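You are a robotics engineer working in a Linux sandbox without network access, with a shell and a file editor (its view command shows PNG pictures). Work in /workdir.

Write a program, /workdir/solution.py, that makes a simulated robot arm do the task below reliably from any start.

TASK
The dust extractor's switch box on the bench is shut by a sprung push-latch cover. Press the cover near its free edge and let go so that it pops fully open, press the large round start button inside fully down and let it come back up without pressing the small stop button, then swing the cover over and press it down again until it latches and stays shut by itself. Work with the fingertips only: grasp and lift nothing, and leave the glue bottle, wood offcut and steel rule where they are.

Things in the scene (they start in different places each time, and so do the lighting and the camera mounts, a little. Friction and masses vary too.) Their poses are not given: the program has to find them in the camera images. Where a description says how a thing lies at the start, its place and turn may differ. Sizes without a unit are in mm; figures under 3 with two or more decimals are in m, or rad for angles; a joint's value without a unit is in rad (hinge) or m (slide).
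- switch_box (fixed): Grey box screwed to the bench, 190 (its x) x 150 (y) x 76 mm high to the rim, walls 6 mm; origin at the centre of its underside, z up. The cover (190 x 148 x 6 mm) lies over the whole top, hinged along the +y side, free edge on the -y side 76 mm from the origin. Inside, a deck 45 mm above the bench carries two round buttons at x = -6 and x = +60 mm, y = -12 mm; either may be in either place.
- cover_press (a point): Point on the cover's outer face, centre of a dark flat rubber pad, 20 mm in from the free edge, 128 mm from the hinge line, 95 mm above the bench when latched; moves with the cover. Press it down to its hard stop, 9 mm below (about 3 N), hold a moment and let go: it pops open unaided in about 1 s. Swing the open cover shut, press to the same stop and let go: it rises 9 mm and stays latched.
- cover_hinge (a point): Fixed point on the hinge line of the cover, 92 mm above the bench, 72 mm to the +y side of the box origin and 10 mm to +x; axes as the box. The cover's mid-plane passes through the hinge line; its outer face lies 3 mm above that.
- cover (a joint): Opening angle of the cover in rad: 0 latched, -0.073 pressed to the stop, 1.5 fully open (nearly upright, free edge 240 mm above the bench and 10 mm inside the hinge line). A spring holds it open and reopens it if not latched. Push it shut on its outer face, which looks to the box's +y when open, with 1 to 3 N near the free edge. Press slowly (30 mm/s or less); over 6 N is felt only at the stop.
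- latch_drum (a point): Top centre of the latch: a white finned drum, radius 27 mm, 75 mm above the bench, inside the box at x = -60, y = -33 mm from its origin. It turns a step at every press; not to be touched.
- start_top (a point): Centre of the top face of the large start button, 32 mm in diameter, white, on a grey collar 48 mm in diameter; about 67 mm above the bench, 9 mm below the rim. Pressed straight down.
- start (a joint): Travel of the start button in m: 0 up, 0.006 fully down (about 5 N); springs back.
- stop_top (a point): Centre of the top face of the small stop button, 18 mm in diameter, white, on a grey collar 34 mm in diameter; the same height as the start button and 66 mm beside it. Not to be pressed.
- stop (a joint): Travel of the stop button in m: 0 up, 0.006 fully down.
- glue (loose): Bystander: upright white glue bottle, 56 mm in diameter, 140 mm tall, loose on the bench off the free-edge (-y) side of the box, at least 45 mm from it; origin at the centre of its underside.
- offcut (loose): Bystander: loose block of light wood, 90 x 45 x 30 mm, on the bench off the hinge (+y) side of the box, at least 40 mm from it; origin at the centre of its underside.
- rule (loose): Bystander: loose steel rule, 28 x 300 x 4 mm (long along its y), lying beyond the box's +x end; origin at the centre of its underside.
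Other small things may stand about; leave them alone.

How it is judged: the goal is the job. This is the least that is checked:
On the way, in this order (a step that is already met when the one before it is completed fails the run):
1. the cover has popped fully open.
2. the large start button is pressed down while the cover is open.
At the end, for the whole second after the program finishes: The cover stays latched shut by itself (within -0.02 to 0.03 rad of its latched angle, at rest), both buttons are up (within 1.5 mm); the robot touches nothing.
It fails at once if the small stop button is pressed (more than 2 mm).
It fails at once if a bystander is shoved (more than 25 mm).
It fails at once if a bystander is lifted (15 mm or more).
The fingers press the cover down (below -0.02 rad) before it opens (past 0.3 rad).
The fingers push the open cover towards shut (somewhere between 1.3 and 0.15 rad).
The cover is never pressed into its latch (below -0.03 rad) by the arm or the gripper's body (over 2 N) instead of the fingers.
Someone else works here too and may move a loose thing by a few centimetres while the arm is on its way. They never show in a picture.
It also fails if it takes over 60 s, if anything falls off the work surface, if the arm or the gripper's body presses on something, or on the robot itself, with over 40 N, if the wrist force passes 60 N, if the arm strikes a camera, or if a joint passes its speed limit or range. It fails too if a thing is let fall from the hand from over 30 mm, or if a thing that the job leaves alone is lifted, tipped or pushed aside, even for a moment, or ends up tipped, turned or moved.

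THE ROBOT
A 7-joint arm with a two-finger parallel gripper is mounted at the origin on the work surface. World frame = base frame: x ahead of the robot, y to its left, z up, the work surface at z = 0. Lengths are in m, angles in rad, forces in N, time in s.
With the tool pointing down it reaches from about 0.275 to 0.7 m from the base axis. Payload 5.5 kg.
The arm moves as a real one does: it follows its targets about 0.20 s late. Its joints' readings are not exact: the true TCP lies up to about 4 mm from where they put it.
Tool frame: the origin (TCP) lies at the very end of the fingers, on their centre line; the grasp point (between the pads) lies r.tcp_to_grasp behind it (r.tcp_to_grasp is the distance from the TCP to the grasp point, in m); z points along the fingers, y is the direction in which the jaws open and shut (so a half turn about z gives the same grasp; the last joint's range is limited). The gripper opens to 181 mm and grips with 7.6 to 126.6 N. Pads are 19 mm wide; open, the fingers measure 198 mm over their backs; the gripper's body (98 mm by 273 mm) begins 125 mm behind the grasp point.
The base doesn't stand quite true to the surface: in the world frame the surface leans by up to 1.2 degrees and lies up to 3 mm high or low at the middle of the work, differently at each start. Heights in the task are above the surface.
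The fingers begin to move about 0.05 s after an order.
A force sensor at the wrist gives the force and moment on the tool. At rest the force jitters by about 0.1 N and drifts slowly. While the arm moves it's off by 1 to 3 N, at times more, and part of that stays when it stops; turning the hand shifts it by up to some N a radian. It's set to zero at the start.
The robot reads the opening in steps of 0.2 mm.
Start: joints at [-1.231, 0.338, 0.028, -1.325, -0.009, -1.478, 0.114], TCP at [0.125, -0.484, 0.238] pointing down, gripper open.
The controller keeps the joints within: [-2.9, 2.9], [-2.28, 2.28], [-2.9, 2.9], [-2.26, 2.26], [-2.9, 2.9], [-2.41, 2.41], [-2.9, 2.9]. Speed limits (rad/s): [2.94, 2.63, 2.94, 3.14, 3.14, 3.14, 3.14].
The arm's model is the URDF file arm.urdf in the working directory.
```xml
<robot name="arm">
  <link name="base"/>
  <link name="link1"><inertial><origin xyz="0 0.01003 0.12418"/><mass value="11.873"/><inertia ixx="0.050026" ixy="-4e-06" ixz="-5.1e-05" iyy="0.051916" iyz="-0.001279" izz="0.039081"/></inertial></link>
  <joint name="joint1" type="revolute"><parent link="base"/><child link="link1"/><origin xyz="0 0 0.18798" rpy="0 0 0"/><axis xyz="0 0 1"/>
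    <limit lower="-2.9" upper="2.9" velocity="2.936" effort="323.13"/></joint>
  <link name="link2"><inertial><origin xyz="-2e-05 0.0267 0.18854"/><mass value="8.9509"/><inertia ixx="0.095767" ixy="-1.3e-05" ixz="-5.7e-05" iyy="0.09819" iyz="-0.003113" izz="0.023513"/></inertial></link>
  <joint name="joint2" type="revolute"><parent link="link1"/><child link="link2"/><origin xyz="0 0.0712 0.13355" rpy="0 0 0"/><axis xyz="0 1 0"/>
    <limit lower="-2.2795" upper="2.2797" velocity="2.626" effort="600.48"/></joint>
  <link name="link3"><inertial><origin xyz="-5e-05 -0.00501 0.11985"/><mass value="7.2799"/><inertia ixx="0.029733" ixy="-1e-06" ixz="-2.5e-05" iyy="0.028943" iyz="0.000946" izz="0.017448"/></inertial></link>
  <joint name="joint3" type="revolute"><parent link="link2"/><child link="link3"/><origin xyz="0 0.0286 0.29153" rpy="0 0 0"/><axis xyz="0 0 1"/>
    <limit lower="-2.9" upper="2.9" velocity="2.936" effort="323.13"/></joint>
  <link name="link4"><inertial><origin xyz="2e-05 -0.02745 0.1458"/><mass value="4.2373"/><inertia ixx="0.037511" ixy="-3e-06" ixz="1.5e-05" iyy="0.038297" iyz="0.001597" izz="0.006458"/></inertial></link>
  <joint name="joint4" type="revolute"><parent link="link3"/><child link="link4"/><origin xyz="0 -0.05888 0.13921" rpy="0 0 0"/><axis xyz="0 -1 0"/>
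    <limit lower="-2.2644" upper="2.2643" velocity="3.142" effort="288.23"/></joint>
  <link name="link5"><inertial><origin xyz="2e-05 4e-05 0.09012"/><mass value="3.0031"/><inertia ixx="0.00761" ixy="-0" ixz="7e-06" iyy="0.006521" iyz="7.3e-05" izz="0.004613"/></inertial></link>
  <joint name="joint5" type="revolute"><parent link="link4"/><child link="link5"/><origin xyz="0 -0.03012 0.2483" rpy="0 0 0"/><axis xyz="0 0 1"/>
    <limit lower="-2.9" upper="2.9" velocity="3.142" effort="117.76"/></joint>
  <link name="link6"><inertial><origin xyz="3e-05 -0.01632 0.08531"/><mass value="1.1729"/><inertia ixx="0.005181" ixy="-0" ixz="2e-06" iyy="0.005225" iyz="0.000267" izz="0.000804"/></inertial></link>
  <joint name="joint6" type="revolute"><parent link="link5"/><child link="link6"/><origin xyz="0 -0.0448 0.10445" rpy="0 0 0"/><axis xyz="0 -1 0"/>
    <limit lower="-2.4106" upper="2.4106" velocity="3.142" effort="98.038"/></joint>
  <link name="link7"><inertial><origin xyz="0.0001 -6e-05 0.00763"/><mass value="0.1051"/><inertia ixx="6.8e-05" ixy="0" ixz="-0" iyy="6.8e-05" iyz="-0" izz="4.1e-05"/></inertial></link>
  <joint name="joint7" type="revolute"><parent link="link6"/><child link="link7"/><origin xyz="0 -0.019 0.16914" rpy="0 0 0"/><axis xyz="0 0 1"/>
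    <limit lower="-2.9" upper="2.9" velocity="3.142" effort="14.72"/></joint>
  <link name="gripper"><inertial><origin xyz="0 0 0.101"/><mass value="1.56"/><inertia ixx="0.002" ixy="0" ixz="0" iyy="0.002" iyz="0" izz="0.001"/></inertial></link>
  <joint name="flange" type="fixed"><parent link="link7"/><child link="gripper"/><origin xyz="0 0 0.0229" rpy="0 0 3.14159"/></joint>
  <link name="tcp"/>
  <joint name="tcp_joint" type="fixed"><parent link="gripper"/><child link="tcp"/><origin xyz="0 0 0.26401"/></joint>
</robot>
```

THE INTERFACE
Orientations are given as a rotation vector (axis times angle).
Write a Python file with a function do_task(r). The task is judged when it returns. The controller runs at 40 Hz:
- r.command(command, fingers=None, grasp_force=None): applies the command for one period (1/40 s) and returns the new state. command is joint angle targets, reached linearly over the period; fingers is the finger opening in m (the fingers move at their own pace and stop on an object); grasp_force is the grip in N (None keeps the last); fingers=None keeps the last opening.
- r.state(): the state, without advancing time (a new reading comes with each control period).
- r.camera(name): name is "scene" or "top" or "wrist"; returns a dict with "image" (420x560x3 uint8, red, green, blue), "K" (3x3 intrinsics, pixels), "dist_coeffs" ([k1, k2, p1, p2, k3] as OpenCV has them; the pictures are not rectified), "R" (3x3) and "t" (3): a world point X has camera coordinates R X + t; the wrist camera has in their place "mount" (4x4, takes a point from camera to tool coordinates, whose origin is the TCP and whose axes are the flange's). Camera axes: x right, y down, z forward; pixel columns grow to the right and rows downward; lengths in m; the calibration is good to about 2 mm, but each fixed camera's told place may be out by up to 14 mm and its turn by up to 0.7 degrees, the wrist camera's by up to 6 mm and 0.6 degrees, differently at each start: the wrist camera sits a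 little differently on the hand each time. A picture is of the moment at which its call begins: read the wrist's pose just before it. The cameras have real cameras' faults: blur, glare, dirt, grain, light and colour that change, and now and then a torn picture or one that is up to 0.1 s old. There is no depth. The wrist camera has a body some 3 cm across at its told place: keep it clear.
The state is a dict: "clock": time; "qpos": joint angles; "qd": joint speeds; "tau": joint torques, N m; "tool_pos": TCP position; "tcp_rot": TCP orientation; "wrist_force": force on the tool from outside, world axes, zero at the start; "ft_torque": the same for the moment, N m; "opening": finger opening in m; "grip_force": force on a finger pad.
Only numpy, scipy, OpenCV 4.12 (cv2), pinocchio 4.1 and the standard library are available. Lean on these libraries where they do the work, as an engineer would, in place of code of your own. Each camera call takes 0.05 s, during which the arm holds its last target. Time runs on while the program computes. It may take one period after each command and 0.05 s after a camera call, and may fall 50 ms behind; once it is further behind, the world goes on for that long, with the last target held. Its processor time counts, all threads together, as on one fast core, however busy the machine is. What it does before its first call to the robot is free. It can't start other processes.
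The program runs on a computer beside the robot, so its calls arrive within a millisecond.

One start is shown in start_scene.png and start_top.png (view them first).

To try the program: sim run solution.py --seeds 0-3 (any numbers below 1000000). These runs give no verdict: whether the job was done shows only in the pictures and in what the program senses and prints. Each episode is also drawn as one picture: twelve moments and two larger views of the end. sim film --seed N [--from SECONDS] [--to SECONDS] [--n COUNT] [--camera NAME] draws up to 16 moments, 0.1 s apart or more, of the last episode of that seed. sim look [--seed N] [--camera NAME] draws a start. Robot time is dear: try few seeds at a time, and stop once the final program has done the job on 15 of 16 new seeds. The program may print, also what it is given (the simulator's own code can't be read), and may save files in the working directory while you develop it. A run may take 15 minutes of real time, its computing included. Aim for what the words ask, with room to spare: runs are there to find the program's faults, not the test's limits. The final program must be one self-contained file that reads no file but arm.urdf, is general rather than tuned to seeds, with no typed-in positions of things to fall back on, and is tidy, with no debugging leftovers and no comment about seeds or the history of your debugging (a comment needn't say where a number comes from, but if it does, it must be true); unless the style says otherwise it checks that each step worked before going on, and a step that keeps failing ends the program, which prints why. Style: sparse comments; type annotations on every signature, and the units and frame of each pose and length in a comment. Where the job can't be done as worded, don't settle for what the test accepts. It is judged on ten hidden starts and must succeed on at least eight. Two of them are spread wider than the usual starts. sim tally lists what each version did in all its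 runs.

View /workdir/start_scene.png

View /workdir/start_top.png

```bash
cd /workdir; ls -la; sim --help; sim run --help; sim look --help; sim film --help; nproc; python3 -c "import cv2,pinocchio;print(cv2.__version__)"; python3 -c "import matplotlib"
```

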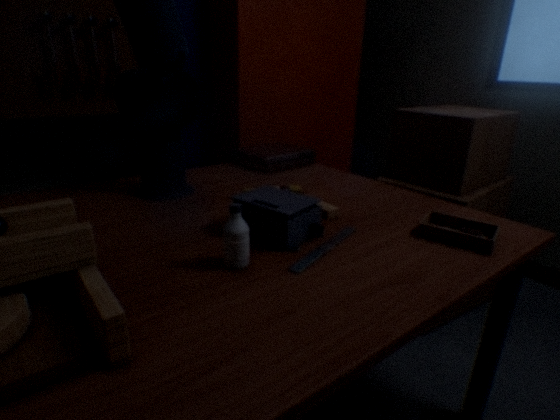

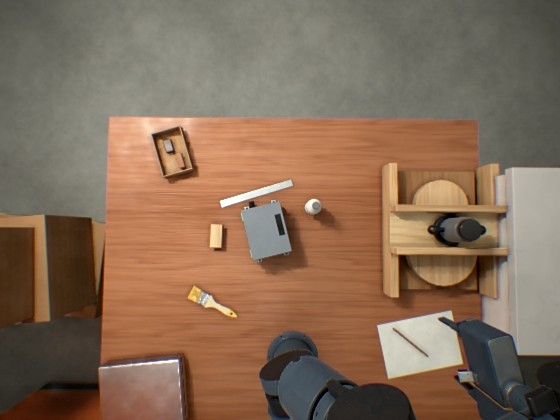

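```text
total 584
drwxr-xr-x  3 agent agent   4096 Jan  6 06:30 .
drwxr-xr-x 23 root  root    4096 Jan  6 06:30 ..
-rw-r--r--  1 agent agent   3493 Jan  1  1970 arm.urdf
drwxr-xr-x  2 agent agent   4096 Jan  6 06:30 pics
-rw-r--r--  1 agent agent 312081 Jan  1  1970 start_scene.png
-rw-r--r--  1 agent agent 263114 Jan  1  1970 start_top.png
usage: sim [-h] {run,look,film,tally} ...

positional arguments:
  {run,look,film,tally}

options:
  -h, --help            show this help message and exit
usage: sim run [-h] [--seeds SEEDS] [--film] program

positional arguments:
  program

options:
  -h, --help     show this help message and exit
  --seeds SEEDS
  --film
usage: sim look [-h] [--seed SEED] [--camera CAMERA]

options:
  -h, --help       show this help message and exit
  --seed SEED
  --camera CAMERA
usage: sim film [-h] [--seed SEED] [--from START] [--to STOP] [--n N]
                [--camera CAMERA]

options:
  -h, --help       show this help message and exit
  --seed SEED
  --from START
  --to STOP
  --n N
  --camera CAMERA
4
4.12.0
Traceback (most recent call last):
  File "<string>", line 1, in <module>
    import matplotlib
ModuleNotFoundError: No module named 'matplotlib'
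```

```bash
cd /workdir; for s in 1 2 3 4 5 6; do sim look --seed $s --camera top; done; sim look --seed 1 --camera wrist; sim look --seed 1 --camera scene; ls pics; sim tally
```

```text
picture: /workdir/pics/look_1.png
picture: /workdir/pics/look_2.png
picture: /workdir/pics/look_3.png
picture: /workdir/pics/look_4.png
picture: /workdir/pics/look_5.png
picture: /workdir/pics/look_6.png
picture: /workdir/pics/look_7.png
picture: /workdir/pics/look_8.png
look_1.png
look_2.png
look_3.png
look_4.png
look_5.png
look_6.png
look_7.png
look_8.png
no runs yet
```

```bash
cd /workdir; python3 -c "
import cv2,numpy as np
I=[cv2.imread(f'pics/look_{i}.png') for i in range(1,9)]
print([i.shape for i in I])
I=[cv2.resize(i,(560,420)) for i in I]+[np.zeros((420,560,3),np.uint8)]
cv2.imwrite('m.png',np.vstack([np.hstack(I[k:k+3]) for k in (0,3,6)]))"
```

View /workdir/m.png

```text
[(420, 560, 3), (420, 560, 3), (420, 560, 3), (420, 560, 3), (420, 560, 3), (420, 560, 3), (420, 560, 3), (420, 560, 3)]
```

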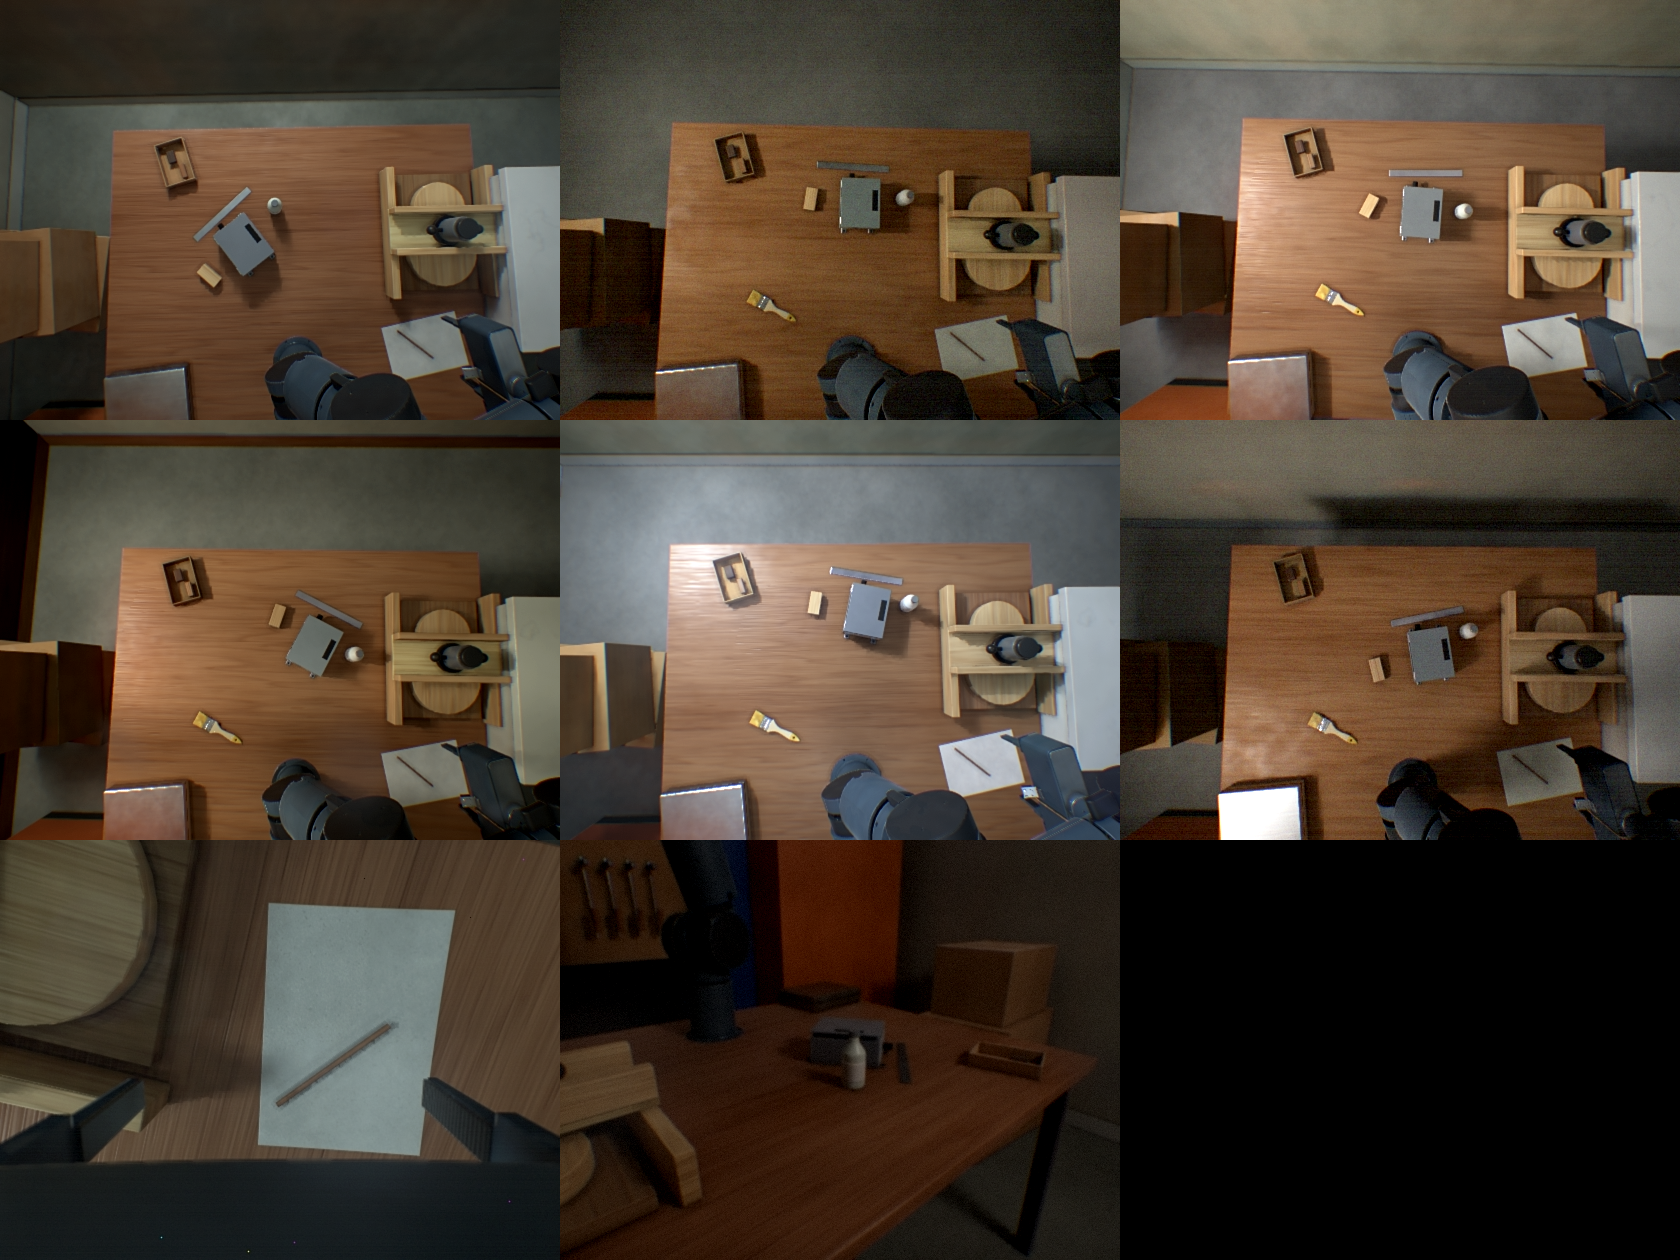

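```bash
cd /workdir; mkdir -p d; cat > ex1.py <<'E'
import numpy as np, pinocchio as pin, cv2, pickle, time, os
from scipy.spatial.transform import Rotation as Rot
M=pin.buildModelFromUrdf('arm.urdf'); D=M.createData(); F=M.getFrameId('tcp')
def fk(q):
    pin.framesForwardKinematics(M,D,q); return D.oMf[F].copy()
def ik(p,R,q):
    q=q.copy()
    for _ in range(50):
        T=fk(q); e=np.r_[p-T.translation,pin.log3(R@T.rotation.T)]
        if np.linalg.norm(e)<1e-6: break
        J=pin.computeFrameJacobian(M,D,q,F,pin.LOCAL_WORLD_ALIGNED)
        q+=J.T@np.linalg.solve(J@J.T+1e-4*np.eye(6),e)
    return q
def do_task(r):
    np.set_printoptions(precision=4,suppress=True)
    s=r.state(); print(s); out=[]
    def snap():
        for n in ('top','scene','wrist'):
            s=r.state(); c=r.camera(n); out.append((n,s,c))
    snap()
    for n,_,c in out: print(n,{k:v for k,v in c.items() if k!='image'})
    q=np.array(s['qpos']); T=fk(q); print(T)
    def go(q1,t):
        nonlocal q
        n=int(t*40)
        for i in range(1,n+1):
            u=i/n; r.command(q+(q1-q)*(10*u**3-15*u**4+6*u**5),fingers=0.0)
        q=q1
        for i in range(20): s=r.command(q)
        print(q,s['qpos']-q,s['tool_pos'],s['wrist_force'],s['opening'])
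    go(ik(T.translation+[0,0,.18],T.rotation,q),1.2)
    q1=q.copy(); q1[0]=0
    go(q1,2); snap()
    T=fk(q); print(T)
    go(ik(np.array([.5,0,.3]),T.rotation,q),1.2); snap()
    q1=q.copy(); q1[6]+=1.57
    go(q1,1.5); snap()
    pickle.dump(out,open(f'd/ex1_{int(time.time()*10)}.pkl','wb'))
E
sim run ex1.py --seeds 3; ls d pics
```

```text
seed 3: ran (9.8 s)
  peaks (forces smoothed over 0.04 s; joint_speed as a share of its limit): {'wrist_N': 1.52, 'joint_speed': 0.59}
  printed:
    {'clock': 0.0, 'qpos': array([-1.2312,  0.3387,  0.0281, -1.3255, -0.0092, -1.4785,  0.1141]), 'qd': array([ 0.0001,  0.0005, -0.0003, -0.0007, -0.0002, -0.0001, -0.0001]), 'tau': array([ -1.1025, -55.3958,  -3.8876,  34.4839,  -2.48  ,   0.0191,
             0.0721]), 'tool_pos': array([ 0.1251, -0.4838,  0.238 ]), 'tcp_rot': array([-2.4833,  1.9232,  0.0012]), 'wrist_force': array([0., 0., 0.]), 'ft_torque': array([-0.0028, -0.004 , -0.006 ]), 'grip_force': 0.0, 'opening': 0.180776}
    top {'K': array([[305.5617,   0.    , 277.6392],
           [  0.    , 305.5617, 214.47  ],
           [  0.    ,   0.    ,   1.    ]]), 'dist_coeffs': array([0., 0., 0., 0., 0.]), 'R': array([[ 0.0238, -0.9997, -0.0095],
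           [-0.9967, -0.023 , -0.0772],
           [ 0.077 ,  0.0113, -0.997 ]]), 't': array([0.0684, 0.5579, 1.2069])}
    scene {'K': array([[376.075,   0.   , 280.375],
           [  0.   , 375.9  , 209.85 ],
           [  0.   ,   0.   ,   1.   ]]), 'dist_coeffs': array([-0.028 ,  0.0185,  0.    ,  0.    ,  0.    ]), 'R': array([[ 0.641 ,  0.7674,  0.0104],
           [ 0.3077, -0.2446, -0.9195],
           [-0.7031,  0.5926, -0.3929]]), 't': array([-0.4135, -0.1046,  1.3115])}
    wrist {'K': array([[384.8863,   0.    , 281.4775],
           [  0.    , 384.8863, 212.0462],
           [  0.    ,   0.    ,   1.    ]]), 'dist_coeffs': array([0.1078, 0.    , 0.    , 0.    , 0.    ]), 'mount': array([[-0.0008, -0.9775, -0.2109,  0.0771],
           [ 1.    , -0.0007, -0.0009, -0.0051],
           [ 0.0007, -0.2109,  0.9775, -0.2435],
           [ 0.    ,  0.    ,  0.    ,  1.    ]])}
      R =
         0.25018    -0.968199 -0.000185287
       -0.968199     -0.25018  0.000997895
     -0.00101252 -7.02583e-05    -0.999999
      p =  0.125055 -0.483816  0.238047
    
    [-1.2924  0.3981  0.1699 -0.7016 -0.0735 -2.0469  0.1486] [ 0.0003 -0.0003 -0.0004 -0.0008  0.0003  0.0004 -0.0002] [ 0.1251 -0.4837  0.418 ] [-0.2915 -0.2233 -0.1687] 0.000472
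    [ 0.      0.3981  0.1699 -0.7016 -0.0735 -2.0469  0.1486] [-0.0014  0.0004 -0.0001 -0.     -0.0001  0.     -0.    ] [ 0.4996 -0.0135  0.4179] [-0.5705 -0.2173 -0.3756] 0.000472
      R =
        0.999675   -0.0254817  -0.00101039
      -0.0254817    -0.999675   9.6036e-05
     -0.00101251 -7.02583e-05    -0.999999
      p =  0.499555 -0.012696  0.418047
    
    [ 0.0743  0.3333  0.0485 -1.1557 -0.0157 -1.6539  0.1443] [-0.0002  0.0004  0.0006  0.0008 -0.0005 -0.0004  0.0004] [ 0.5002 -0.      0.3001] [-0.1656 -0.0649 -0.0106] 0.000472
    [ 0.0743  0.3333  0.0485 -1.1557 -0.0157 -1.6539  1.7143] [ 0.      0.      0.      0.     -0.     -0.     -0.0008] [0.5 0.  0.3] [ 0.1449 -0.2    -0.2958] 0.000472
seed 3 drawn, picture: /workdir/pics/film_1_3.png
1 run
d:
ex1_17992171192.pkl

pics:
film_1_3.png
look_1.png
look_2.png
look_3.png
look_4.png
look_5.png
look_6.png
look_7.png
look_8.png
```

```bash
cd /workdir; python3 -c "
import cv2,numpy as np,pickle,glob
o=pickle.load(open(glob.glob('d/ex1*')[0],'rb'))
I=[c['image'][...,::-1] for n,s,c in o]
cv2.imwrite('m.png',np.vstack([np.hstack(I[k:k+3]) for k in (3,6,9)]))"
```

View /workdir/m.png

View /workdir/pics/film_1_3.png

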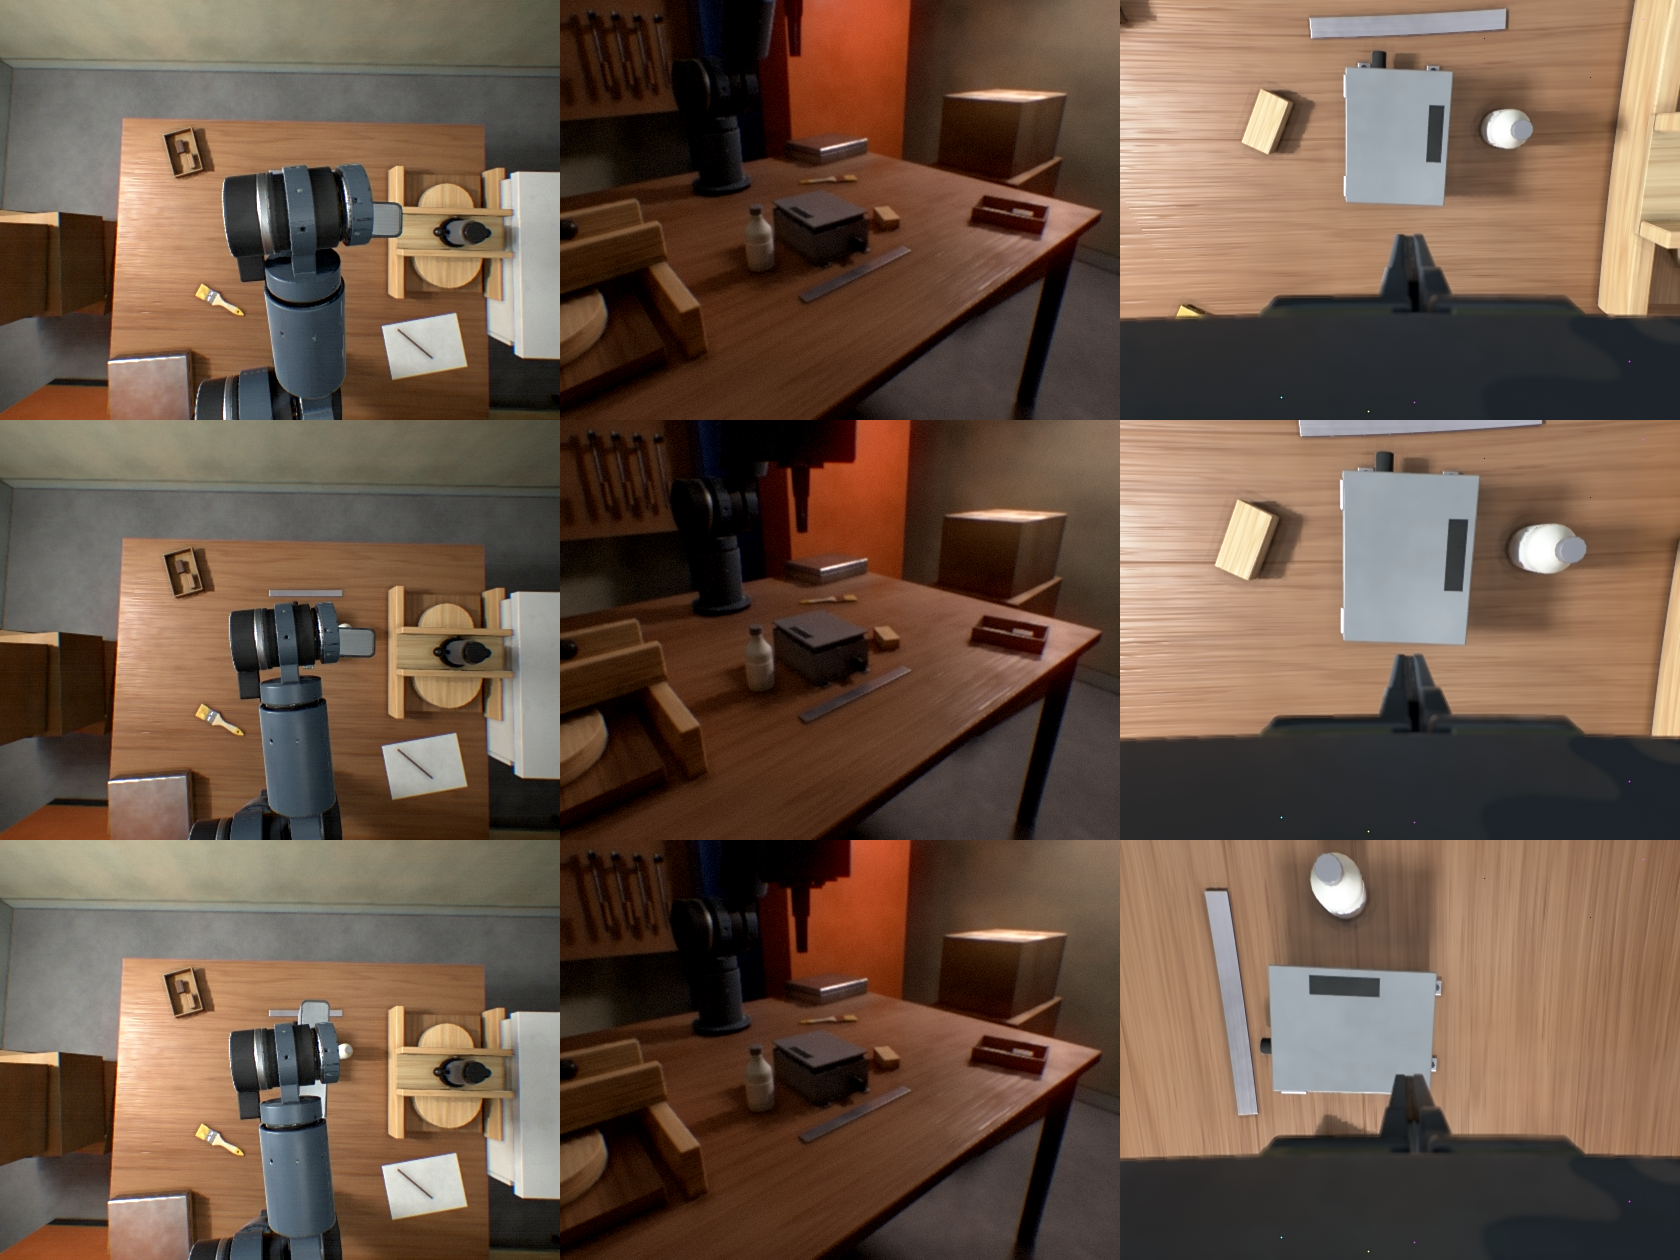

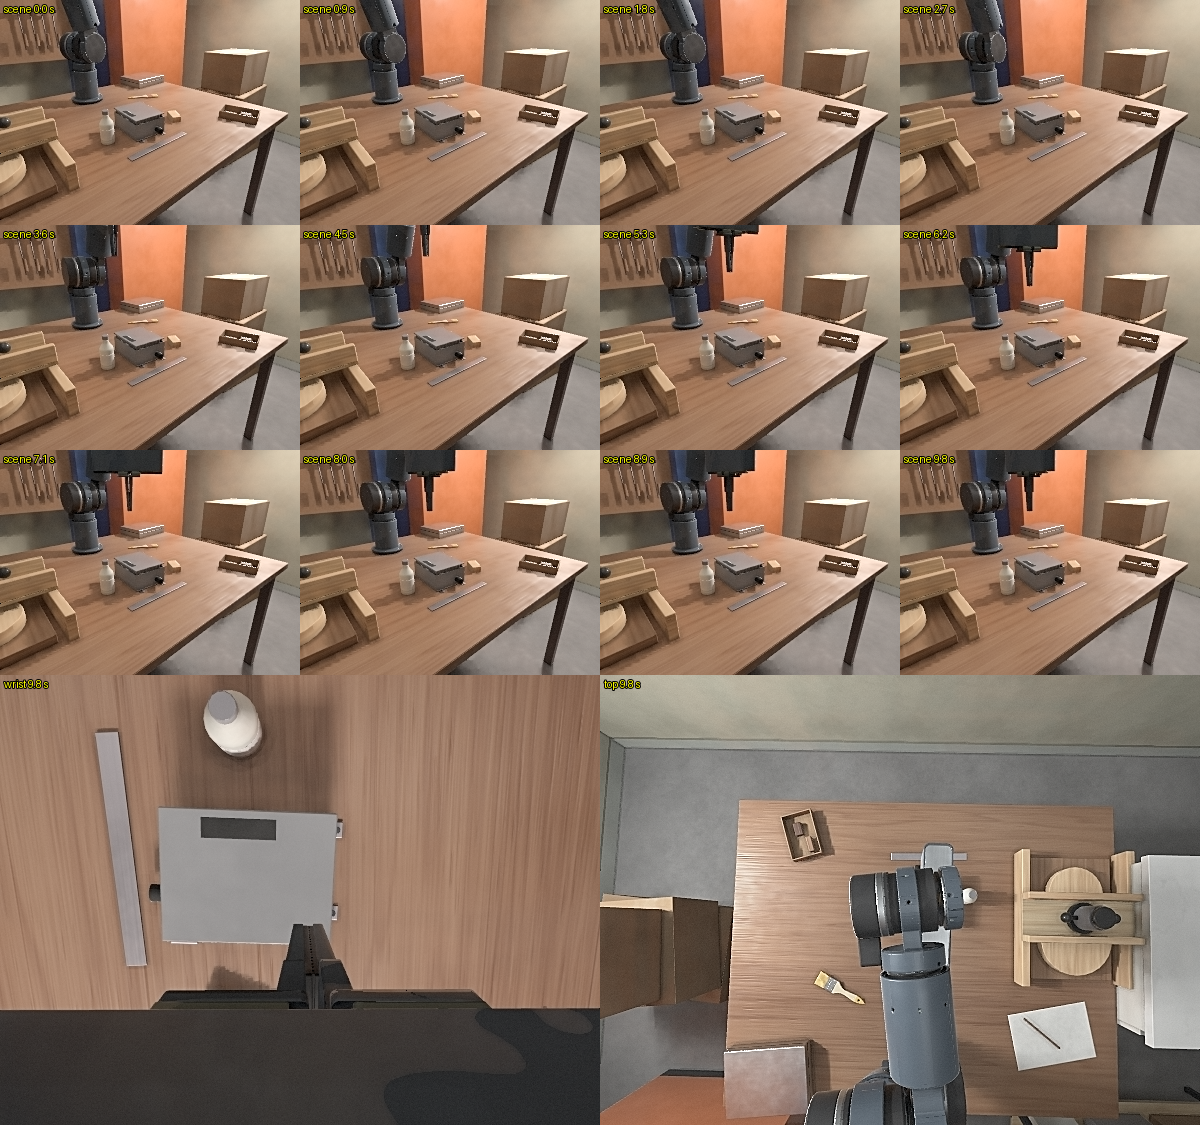

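```bash
cd /workdir; cat > t1.py <<'E'
import cv2,numpy as np,pickle,glob
from scipy.spatial.transform import Rotation as Rot
o=pickle.load(open(glob.glob('d/ex1*')[0],'rb'))
out=[]
for n,s,c in [o[0],o[5],o[8],o[11]]:
    if n=='wrist':
        T=np.eye(4);T[:3,:3]=Rot.from_rotvec(s['tcp_rot']).as_matrix();T[:3,3]=s['tool_pos']
        T=np.linalg.inv(T@c['mount']);R,t=T[:3,:3],T[:3,3]
    else:R,t=c['R'],c['t']
    X,Y=np.meshgrid(np.arange(600)*.0005+.42,.15-np.arange(600)*.0005)
    P=np.stack([X,Y,X*0+.095],-1).reshape(-1,3)
    uv=cv2.projectPoints(P,cv2.Rodrigues(R)[0],t,c['K'],c['dist_coeffs'])[0].reshape(600,600,2).astype('f4')
    im=cv2.remap(c['image'],uv,None,cv2.INTER_CUBIC);out.append(im[...,::-1])
    g=im[...,1]; m=(g<110).astype('u1')
    for k in cv2.findContours(m,cv2.RETR_LIST,1)[0]:
        if 5000<cv2.contourArea(k)<12000: print('pad',cv2.minAreaRect(k))
    m=(im[...,2]>im[...,0]).astype('u1');m=cv2.morphologyEx(m,cv2.MORPH_OPEN,np.ones((41,41)))
    for k in cv2.findContours(m,cv2.RETR_LIST,1)[0]:
        if 50000<cv2.contourArea(k): print('cov',cv2.minAreaRect(k))
cv2.imwrite('m.png',np.vstack([np.hstack(out[:2]),np.hstack(out[2:])]))
E
python3 t1.py; for s in $(seq 10 33); do sim look --seed $s --camera top >/dev/null; done; ls pics | wc -l
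```

View /workdir/m.png

```text
pad ((297.527587890625, 427.943359375), (164.65293884277344, 48.01569747924805), 3.333850860595703)
cov ((282.54510498046875, 312.81878662109375), (361.6397399902344, 282.212890625), 2.6718647480010986)
pad ((295.15814208984375, 414.4175109863281), (158.38217163085938, 43.053707122802734), 3.8785247802734375)
pad ((494.8172912597656, 301.1931457519531), (46.33938217163086, 183.28140258789062), 4.763641834259033)
pad ((337.5, 39.5), (79.0, 173.0), 90.0)
cov ((285.490234375, 302.36383056640625), (376.1492004394531, 295.3592834472656), 3.7429885864257812)
pad ((295.2844543457031, 415.26409912109375), (158.6355743408203, 42.88771438598633), 3.778198003768921)
pad ((33.5, 309.5), (103.0, 67.0), 90.0)
pad ((337.5, 43.5), (87.0, 165.0), 90.0)
cov ((284.88482666015625, 303.65826416015625), (374.8900146484375, 294.98822021484375), 3.644489288330078)
pad ((298.6575927734375, 418.9786071777344), (159.75079345703125, 42.666751861572266), 3.5763344764709473)
cov ((285.76300048828125, 307.4688720703125), (378.24432373046875, 295.68170166015625), 3.4970598220825195)
33
```

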